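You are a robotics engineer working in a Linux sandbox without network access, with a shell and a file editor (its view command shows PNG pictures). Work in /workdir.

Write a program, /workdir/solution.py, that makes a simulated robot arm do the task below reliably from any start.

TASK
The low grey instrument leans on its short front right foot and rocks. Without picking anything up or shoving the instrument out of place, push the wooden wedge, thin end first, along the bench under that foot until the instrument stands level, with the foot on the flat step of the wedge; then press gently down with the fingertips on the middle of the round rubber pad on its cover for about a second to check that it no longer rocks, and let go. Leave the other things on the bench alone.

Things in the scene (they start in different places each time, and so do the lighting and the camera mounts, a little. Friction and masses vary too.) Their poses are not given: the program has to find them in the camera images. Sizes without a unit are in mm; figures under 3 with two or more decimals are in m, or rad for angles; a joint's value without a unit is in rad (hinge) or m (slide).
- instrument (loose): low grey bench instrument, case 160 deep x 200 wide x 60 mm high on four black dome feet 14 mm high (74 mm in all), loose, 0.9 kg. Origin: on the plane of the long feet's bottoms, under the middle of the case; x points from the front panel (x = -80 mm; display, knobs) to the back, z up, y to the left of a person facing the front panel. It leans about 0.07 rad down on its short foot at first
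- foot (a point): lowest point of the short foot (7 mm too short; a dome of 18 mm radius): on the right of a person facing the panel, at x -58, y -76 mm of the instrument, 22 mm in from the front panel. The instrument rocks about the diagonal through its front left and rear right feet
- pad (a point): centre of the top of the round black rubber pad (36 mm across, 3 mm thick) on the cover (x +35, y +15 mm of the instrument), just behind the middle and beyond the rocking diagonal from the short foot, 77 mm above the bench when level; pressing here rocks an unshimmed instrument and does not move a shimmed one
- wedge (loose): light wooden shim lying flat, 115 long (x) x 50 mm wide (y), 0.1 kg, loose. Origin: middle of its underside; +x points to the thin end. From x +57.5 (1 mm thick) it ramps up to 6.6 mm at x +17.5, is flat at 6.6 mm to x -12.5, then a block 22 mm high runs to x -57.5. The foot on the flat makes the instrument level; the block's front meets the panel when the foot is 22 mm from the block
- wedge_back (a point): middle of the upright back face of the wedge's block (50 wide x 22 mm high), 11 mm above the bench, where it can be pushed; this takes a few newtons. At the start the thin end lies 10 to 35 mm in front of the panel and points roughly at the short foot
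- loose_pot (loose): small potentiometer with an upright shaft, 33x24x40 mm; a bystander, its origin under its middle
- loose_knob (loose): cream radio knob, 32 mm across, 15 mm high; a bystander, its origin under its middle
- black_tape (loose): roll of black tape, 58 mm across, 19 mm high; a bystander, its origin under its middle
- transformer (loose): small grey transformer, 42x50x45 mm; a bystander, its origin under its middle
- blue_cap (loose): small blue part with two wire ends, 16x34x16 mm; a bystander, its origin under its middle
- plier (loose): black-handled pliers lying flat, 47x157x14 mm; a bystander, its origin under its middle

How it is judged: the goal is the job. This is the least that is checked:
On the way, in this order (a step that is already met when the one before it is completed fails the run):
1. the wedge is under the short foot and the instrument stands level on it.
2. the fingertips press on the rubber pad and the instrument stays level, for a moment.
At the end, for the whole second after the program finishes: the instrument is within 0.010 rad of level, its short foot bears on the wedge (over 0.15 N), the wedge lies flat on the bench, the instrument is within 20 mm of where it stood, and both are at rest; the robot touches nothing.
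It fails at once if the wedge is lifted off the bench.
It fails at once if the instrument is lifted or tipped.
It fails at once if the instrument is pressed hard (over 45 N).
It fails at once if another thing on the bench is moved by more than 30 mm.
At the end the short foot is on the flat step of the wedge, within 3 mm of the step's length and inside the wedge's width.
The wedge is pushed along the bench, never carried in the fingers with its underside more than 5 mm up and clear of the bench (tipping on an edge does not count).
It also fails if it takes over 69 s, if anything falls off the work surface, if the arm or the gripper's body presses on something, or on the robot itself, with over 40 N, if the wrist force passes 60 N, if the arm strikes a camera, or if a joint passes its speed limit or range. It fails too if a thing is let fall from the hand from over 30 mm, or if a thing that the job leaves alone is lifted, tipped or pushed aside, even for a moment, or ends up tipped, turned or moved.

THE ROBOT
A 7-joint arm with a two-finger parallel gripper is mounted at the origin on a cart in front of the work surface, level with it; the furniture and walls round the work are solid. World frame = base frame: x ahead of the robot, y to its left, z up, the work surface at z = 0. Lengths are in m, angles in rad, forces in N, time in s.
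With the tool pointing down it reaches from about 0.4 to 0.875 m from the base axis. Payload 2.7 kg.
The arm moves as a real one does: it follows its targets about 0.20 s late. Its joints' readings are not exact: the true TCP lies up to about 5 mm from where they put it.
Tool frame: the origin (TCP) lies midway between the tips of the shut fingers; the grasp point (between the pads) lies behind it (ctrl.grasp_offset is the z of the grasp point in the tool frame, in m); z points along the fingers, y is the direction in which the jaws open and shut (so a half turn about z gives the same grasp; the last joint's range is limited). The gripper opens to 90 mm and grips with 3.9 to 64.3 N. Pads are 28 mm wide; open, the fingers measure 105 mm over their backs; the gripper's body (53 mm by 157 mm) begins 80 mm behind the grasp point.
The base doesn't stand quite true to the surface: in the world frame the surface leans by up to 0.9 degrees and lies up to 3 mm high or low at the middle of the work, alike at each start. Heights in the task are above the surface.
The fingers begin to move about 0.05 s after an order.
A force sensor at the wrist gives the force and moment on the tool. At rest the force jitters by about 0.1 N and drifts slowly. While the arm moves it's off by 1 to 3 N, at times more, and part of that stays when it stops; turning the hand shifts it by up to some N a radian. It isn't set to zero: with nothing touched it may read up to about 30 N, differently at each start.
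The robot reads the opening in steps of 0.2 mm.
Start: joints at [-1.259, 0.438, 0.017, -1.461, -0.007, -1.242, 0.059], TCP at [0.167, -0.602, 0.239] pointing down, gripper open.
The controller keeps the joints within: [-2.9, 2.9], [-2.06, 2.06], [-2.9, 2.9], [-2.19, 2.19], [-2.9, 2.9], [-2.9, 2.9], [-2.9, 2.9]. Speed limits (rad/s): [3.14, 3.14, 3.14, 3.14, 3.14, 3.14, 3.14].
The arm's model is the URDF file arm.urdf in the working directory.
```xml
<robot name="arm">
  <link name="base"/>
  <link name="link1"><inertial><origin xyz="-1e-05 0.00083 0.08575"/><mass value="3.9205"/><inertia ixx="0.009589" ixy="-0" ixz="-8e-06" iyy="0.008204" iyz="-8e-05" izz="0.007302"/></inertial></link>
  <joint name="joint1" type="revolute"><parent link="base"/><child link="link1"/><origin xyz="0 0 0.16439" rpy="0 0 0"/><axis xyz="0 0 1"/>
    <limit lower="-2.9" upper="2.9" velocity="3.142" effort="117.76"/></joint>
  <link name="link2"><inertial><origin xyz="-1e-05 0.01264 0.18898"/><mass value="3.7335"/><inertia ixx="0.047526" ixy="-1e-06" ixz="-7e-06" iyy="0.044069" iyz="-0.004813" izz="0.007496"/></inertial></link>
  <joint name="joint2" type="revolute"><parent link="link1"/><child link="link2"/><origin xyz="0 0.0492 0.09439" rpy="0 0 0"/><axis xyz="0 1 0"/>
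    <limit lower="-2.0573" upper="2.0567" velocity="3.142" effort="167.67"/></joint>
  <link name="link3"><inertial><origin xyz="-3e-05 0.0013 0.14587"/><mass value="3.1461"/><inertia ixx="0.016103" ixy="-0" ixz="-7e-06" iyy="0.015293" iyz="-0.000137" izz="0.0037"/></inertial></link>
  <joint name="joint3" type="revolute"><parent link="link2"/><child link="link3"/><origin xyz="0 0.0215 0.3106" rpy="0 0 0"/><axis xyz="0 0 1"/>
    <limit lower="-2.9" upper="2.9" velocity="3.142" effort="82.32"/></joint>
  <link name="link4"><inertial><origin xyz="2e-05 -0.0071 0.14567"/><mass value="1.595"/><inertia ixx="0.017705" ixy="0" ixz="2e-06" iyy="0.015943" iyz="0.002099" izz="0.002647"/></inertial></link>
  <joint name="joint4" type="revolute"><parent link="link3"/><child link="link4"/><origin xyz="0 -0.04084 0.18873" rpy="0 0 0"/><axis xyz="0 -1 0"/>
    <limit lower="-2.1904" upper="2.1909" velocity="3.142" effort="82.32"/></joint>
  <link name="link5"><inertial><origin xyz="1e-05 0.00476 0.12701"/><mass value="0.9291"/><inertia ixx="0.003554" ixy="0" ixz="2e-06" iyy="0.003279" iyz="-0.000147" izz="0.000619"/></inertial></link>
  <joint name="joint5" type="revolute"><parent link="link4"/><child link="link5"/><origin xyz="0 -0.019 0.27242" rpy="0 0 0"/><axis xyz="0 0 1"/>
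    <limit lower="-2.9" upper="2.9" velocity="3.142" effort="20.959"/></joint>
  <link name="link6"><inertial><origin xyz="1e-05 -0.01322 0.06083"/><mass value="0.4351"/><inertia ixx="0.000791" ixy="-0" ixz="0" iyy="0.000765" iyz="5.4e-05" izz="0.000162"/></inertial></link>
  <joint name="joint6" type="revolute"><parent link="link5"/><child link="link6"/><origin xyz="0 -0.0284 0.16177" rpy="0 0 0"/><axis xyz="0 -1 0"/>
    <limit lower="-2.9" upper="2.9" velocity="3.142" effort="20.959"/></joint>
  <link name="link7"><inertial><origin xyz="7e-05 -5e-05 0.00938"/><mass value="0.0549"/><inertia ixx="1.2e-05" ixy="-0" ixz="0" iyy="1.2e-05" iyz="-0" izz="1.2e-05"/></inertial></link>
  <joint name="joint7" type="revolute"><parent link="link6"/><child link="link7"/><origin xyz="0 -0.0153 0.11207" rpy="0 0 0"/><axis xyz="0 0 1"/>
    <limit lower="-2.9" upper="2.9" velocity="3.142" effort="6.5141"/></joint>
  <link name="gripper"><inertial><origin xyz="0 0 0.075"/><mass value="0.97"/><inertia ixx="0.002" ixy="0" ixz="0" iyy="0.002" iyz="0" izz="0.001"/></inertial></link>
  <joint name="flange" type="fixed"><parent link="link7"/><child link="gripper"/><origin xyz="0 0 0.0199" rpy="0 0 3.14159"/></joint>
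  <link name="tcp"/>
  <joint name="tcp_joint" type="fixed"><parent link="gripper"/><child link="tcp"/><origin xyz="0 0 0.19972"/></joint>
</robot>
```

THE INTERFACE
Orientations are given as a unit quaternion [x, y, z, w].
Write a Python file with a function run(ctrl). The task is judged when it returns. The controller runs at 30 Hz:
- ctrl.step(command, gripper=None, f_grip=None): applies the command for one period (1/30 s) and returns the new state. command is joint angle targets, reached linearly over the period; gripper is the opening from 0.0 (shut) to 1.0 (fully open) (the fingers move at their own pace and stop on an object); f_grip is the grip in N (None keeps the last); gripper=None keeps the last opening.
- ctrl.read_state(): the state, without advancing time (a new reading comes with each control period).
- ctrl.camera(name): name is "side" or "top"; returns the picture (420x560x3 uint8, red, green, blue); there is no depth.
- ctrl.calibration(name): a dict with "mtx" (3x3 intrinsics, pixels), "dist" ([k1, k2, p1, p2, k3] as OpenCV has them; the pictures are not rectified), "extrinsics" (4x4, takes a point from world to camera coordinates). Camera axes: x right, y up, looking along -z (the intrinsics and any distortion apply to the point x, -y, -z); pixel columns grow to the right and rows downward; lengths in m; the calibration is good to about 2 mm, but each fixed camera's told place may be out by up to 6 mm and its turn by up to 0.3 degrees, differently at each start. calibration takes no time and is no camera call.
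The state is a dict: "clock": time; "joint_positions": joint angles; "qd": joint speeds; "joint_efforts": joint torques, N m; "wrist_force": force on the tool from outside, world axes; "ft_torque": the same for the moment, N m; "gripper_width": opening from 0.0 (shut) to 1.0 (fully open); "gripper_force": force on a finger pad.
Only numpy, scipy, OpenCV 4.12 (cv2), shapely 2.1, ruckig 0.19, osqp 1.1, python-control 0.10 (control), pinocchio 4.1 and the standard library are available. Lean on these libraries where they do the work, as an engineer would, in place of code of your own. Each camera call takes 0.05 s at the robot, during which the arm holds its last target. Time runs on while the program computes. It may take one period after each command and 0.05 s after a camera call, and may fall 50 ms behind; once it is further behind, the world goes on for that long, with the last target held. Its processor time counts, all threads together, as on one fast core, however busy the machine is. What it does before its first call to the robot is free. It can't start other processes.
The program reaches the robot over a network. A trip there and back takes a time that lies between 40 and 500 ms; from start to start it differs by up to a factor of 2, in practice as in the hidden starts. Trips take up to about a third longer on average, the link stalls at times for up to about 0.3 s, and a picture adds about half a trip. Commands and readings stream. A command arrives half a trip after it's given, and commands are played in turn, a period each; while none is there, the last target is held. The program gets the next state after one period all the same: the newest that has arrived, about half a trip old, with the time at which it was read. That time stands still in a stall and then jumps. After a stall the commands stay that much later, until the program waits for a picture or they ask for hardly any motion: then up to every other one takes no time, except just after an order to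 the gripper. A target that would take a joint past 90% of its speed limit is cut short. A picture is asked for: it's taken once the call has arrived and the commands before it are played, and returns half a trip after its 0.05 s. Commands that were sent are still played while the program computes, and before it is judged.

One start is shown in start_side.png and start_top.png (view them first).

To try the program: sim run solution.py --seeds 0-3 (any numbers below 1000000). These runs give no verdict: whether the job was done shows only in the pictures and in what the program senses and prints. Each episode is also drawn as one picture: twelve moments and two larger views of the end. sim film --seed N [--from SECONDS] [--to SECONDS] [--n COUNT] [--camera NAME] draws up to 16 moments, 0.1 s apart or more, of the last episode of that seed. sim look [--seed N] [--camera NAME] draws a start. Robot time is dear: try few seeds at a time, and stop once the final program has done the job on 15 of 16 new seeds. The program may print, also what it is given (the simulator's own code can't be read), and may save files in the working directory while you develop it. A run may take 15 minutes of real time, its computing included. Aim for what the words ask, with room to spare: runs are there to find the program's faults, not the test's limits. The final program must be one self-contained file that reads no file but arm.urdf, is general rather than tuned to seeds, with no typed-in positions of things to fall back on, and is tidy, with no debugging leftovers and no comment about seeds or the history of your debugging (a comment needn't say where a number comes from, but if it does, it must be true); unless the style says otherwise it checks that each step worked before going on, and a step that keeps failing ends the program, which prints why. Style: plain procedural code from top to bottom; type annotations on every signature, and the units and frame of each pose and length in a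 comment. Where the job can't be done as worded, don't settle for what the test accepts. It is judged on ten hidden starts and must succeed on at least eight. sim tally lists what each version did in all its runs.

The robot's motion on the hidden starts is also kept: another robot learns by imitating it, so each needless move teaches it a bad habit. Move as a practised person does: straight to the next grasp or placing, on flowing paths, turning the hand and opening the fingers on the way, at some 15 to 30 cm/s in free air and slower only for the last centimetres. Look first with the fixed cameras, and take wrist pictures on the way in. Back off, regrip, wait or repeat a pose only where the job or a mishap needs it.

View /workdir/start_side.png

View /workdir/start_top.png

```bash
cd /workdir; ls -la; cat arm.urdf | head -5; sim --help; sim run --help; sim look --help; sim film --help; nproc; python --version
```

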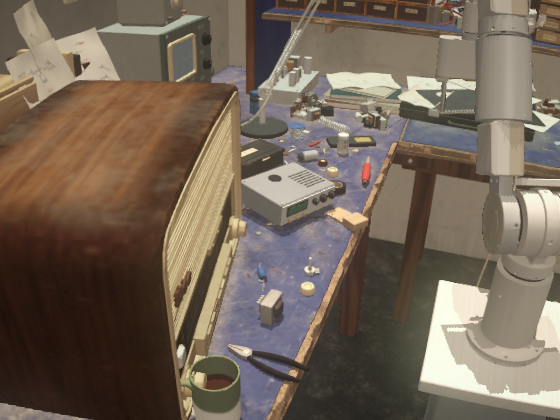

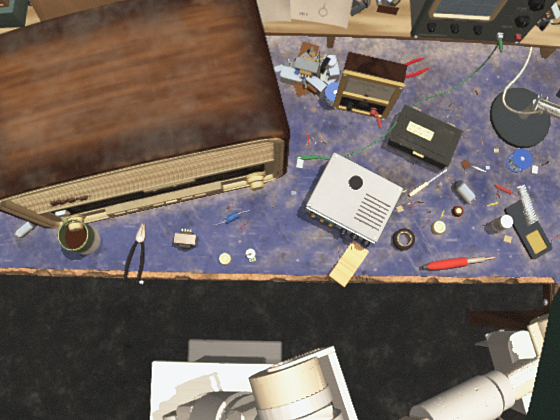

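```text
total 740
drwxr-xr-x  3 agent agent   4096 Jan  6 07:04 .
drwxr-xr-x 23 root  root    4096 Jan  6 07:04 ..
-rw-r--r--  1 agent agent   3460 Jan  1  1970 arm.urdf
drwxr-xr-x  2 agent agent   4096 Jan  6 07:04 pics
-rw-r--r--  1 agent agent 323985 Jan  1  1970 start_side.png
-rw-r--r--  1 agent agent 411270 Jan  1  1970 start_top.png
<robot name="arm">
  <link name="base"/>
  <link name="link1"><inertial><origin xyz="-1e-05 0.00083 0.08575"/><mass value="3.9205"/><inertia ixx="0.009589" ixy="-0" ixz="-8e-06" iyy="0.008204" iyz="-8e-05" izz="0.007302"/></inertial></link>
  <joint name="joint1" type="revolute"><parent link="base"/><child link="link1"/><origin xyz="0 0 0.16439" rpy="0 0 0"/><axis xyz="0 0 1"/>
    <limit lower="-2.9" upper="2.9" velocity="3.142" effort="117.76"/></joint>
usage: sim [-h] {run,look,film,tally} ...

positional arguments:
  {run,look,film,tally}

options:
  -h, --help            show this help message and exit
usage: sim run [-h] [--seeds SEEDS] [--film] program

positional arguments:
  program

options:
  -h, --help     show this help message and exit
  --seeds SEEDS
  --film
usage: sim look [-h] [--seed SEED] [--camera CAMERA]

options:
  -h, --help       show this help message and exit
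  --seed SEED
  --camera CAMERA
usage: sim film [-h] [--seed SEED] [--from START] [--to STOP] [--n N]
                [--camera CAMERA]

options:
  -h, --help       show this help message and exit
  --seed SEED
  --from START
  --to STOP
  --n N
  --camera CAMERA
4
Python 3.13.15
```

```bash
cd /workdir; mkdir -p data; cat > grab.py <<'E'
import numpy as np, cv2, pickle, time, os
def run(ctrl):
    n=len([f for f in os.listdir('data') if f.endswith('.pkl')])
    d={}
    s=ctrl.read_state(); print(s, ctrl.grasp_offset, [a for a in dir(ctrl) if a[0]!='_'])
    for c in ('top','side'):
        d[c]=ctrl.camera(c); d[c+'_cal']=ctrl.calibration(c); print(ctrl.read_state()['clock'])
    d['top2']=ctrl.camera('top')
    print(d['top_cal'],d['side_cal'])
    pickle.dump(d,open(f'data/{n}.pkl','wb'))
E
time sim run grab.py --seeds 0-1; ls data pics; sim look --seed 2; sim tally
```

```text
seed 0: ran (1.95 s)
  peaks (forces smoothed over 0.04 s; joint_speed as a share of its limit): {'wrist_N': 0.02, 'joint_speed': 0.0}
  printed:
    {'clock': 0.0, 'joint_positions': array([-1.25891057,  0.43927962,  0.01655915, -1.46224591, -0.00727703,
           -1.24181071,  0.05850511]), 'qd': array([-6.21363167e-04, -1.92552030e-04,  4.22761664e-05, -7.33528944e-04,
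            4.19480572e-04,  2.47767367e-03,  4.50898007e-04]), 'joint_efforts': array([ 1.69019984e-01, -2.82379570e+01, -9.44618840e-01,  1.53960959e+01,
           -5.26956348e-01,  1.28093826e-02,  5.07208389e-03]), 'wrist_force': array([  5.7295526 ,  11.08919502, -18.57931261]), 'ft_torque': array([ 0.38014647, -0.01569407,  0.10676493]), 'gripper_force': 0.0, 'gripper_width': 0.999375} -0.0115 ['MotionError', 'calibration', 'camera', 'grasp_offset', 'read_state', 'step']
    0.1583
    0.375
    {'mtx': array([[535.96768221,   0.        , 280.87746995],
           [  0.        , 535.96768221, 215.43300773],
           [  0.        ,   0.        ,   1.        ]]), 'dist': array([-0.13542053,  0.        ,  0.        ,  0.        ,  0.        ]), 'extrinsics': array([[ 2.60925038e-03, -9.99995996e-01, -1.09519438e-03,
            -1.38868970e-01],
           [ 9.87009877e-01,  2.39943165e-03,  1.60641665e-01,
            -5.32923801e-01],
           [-1.60638394e-01, -1.50012200e-03,  9.87012186e-01,
            -1.30433552e+00],
           [ 0.00000000e+00,  0.00000000e+00,  0.00000000e+00,
             1.00000000e+00]])} {'mtx': array([[570.97662373,   0.        , 279.8187275 ],
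           [  0.        , 570.97662373, 216.22604508],
           [  0.        ,   0.        ,   1.        ]]), 'dist': array([-0.22517686,  0.        ,  0.        ,  0.        ,  0.        ]), 'extrinsics': array([[-0.9481127 , -0.31788767, -0.00545291,  0.42961221],
           [ 0.15729214, -0.48389716,  0.86087323, -0.22391349],
           [-0.27629964,  0.81534715,  0.50879027, -1.09416581],
           [ 0.        ,  0.        ,  0.        ,  1.        ]])}
seed 1: ran (1.87 s)
  peaks (forces smoothed over 0.04 s; joint_speed as a share of its limit): {'wrist_N': 0.02, 'joint_speed': 0.0}
  printed:
    {'clock': 0.0, 'joint_positions': array([-1.25890719,  0.43928272,  0.01655444, -1.46224928, -0.00727607,
           -1.24180177,  0.05849844]), 'qd': array([-5.34068291e-04,  2.91457006e-05,  1.18120737e-03, -2.17096736e-04,
            4.94415082e-04,  2.02454511e-03,  6.21924582e-04]), 'joint_efforts': array([ 1.69753331e-01, -2.82325002e+01, -9.41995560e-01,  1.54025916e+01,
           -5.22095503e-01,  1.49051744e-02,  4.98664514e-03]), 'wrist_force': array([  1.67263653, -10.51675688,  -4.78944586]), 'ft_torque': array([ 0.02833264, -0.01499512,  0.03336143]), 'gripper_force': 0.0, 'gripper_width': 0.999375} -0.0115 ['MotionError', 'calibration', 'camera', 'grasp_offset', 'read_state', 'step']
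    0.1417
    0.3333
    {'mtx': array([[535.96768221,   0.        , 280.87746995],
           [  0.        , 535.96768221, 215.43300773],
           [  0.        ,   0.        ,   1.        ]]), 'dist': array([-0.13542053,  0.        ,  0.        ,  0.        ,  0.        ]), 'extrinsics': array([[-1.91009563e-02, -9.99817282e-01,  7.45358380e-04,
            -1.45167614e-01],
           [ 9.90477289e-01, -1.88208475e-02,  1.36383710e-01,
            -5.03005965e-01],
           [-1.36344762e-01,  3.34331983e-03,  9.90655807e-01,
            -1.31188413e+00],
           [ 0.00000000e+00,  0.00000000e+00,  0.00000000e+00,
             1.00000000e+00]])} {'mtx': array([[570.97662373,   0.        , 279.8187275 ],
           [  0.        , 570.97662373, 216.22604508],
           [  0.        ,   0.        ,   1.        ]]), 'dist': array([-0.22517686,  0.        ,  0.        ,  0.        ,  0.        ]), 'extrinsics': array([[-9.53504429e-01, -3.01378611e-01,  4.87221569e-04,
             4.29132722e-01],
           [ 1.58481708e-01, -5.00029505e-01,  8.51383604e-01,
            -2.22097997e-01],
           [-2.56345183e-01,  8.11875253e-01,  5.24543345e-01,
            -1.11714371e+00],
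           [ 0.00000000e+00,  0.00000000e+00,  0.00000000e+00,
             1.00000000e+00]])}
2 run
data:
0.pkl

pics:
picture: /workdir/pics/look_1.png
version 1, grab.py: 2 runs, on seeds 0-1; peak wrist force 0 N, highest fall 0 mm, largest shift of a thing to be left alone 0 mm
The program as it stands hasn't run.

real	0m6.344s
user	0m0.024s
sys	0m0.000s
```

```bash
cd /workdir; rm data/*; cat > grab.py <<'E'
import numpy as np, pickle
def run(ctrl):
    d={}
    for c in ('top','side'):
        d[c]=ctrl.camera(c); d[c+'_cal']=ctrl.calibration(c)
    k='%05d'%(abs(d['top_cal']['extrinsics'][0,3])*1e7%1e5)
    print('key',k, ctrl.read_state()['clock'])
    pickle.dump(d,open(f'data/{k}.pkl','wb'))
E
sim run grab.py --seeds 0-11 | tee g.log | grep -E 'seed|key'; ls data; python - <<'E'
import re,os
t=open('g.log').read()
for s,k in re.findall(r'seed (\d+):.*?key (\d+)',t,re.S): os.rename(f'data/{k}.pkl',f'data/s{s}.pkl')
E
ls data pics
```

View /workdir/pics/look_1.png

```text
seed 0: ran (1.73 s)
    key 88689 0.375
seed 1: ran (1.68 s)
    key 51676 0.3333
seed 2: ran (1.92 s)
    key 39616 0.5333
seed 3: ran (1.76 s)
    key 33582 0.3917
seed 4: ran (1.69 s)
    key 22410 0.35
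seed 5: ran (1.85 s)
    key 28086 0.5
seed 6: ran (1.89 s)
    key 13023 0.5167
seed 7: ran (1.89 s)
    key 61557 0.5167
seed 8: ran (1.88 s)
    key 61181 0.5
seed 9: ran (1.92 s)
    key 85441 0.55
seed 10: ran (1.67 s)
    key 58695 0.325
seed 11: ran (1.91 s)
    key 27644 0.5083
13023.pkl
22410.pkl
27644.pkl
28086.pkl
33582.pkl
39616.pkl
51676.pkl
58695.pkl
61181.pkl
61557.pkl
85441.pkl
88689.pkl
data:
s0.pkl
s1.pkl
s10.pkl
s11.pkl
s2.pkl
s3.pkl
s4.pkl
s5.pkl
s6.pkl
s7.pkl
s8.pkl
s9.pkl

pics:
look_1.png
```

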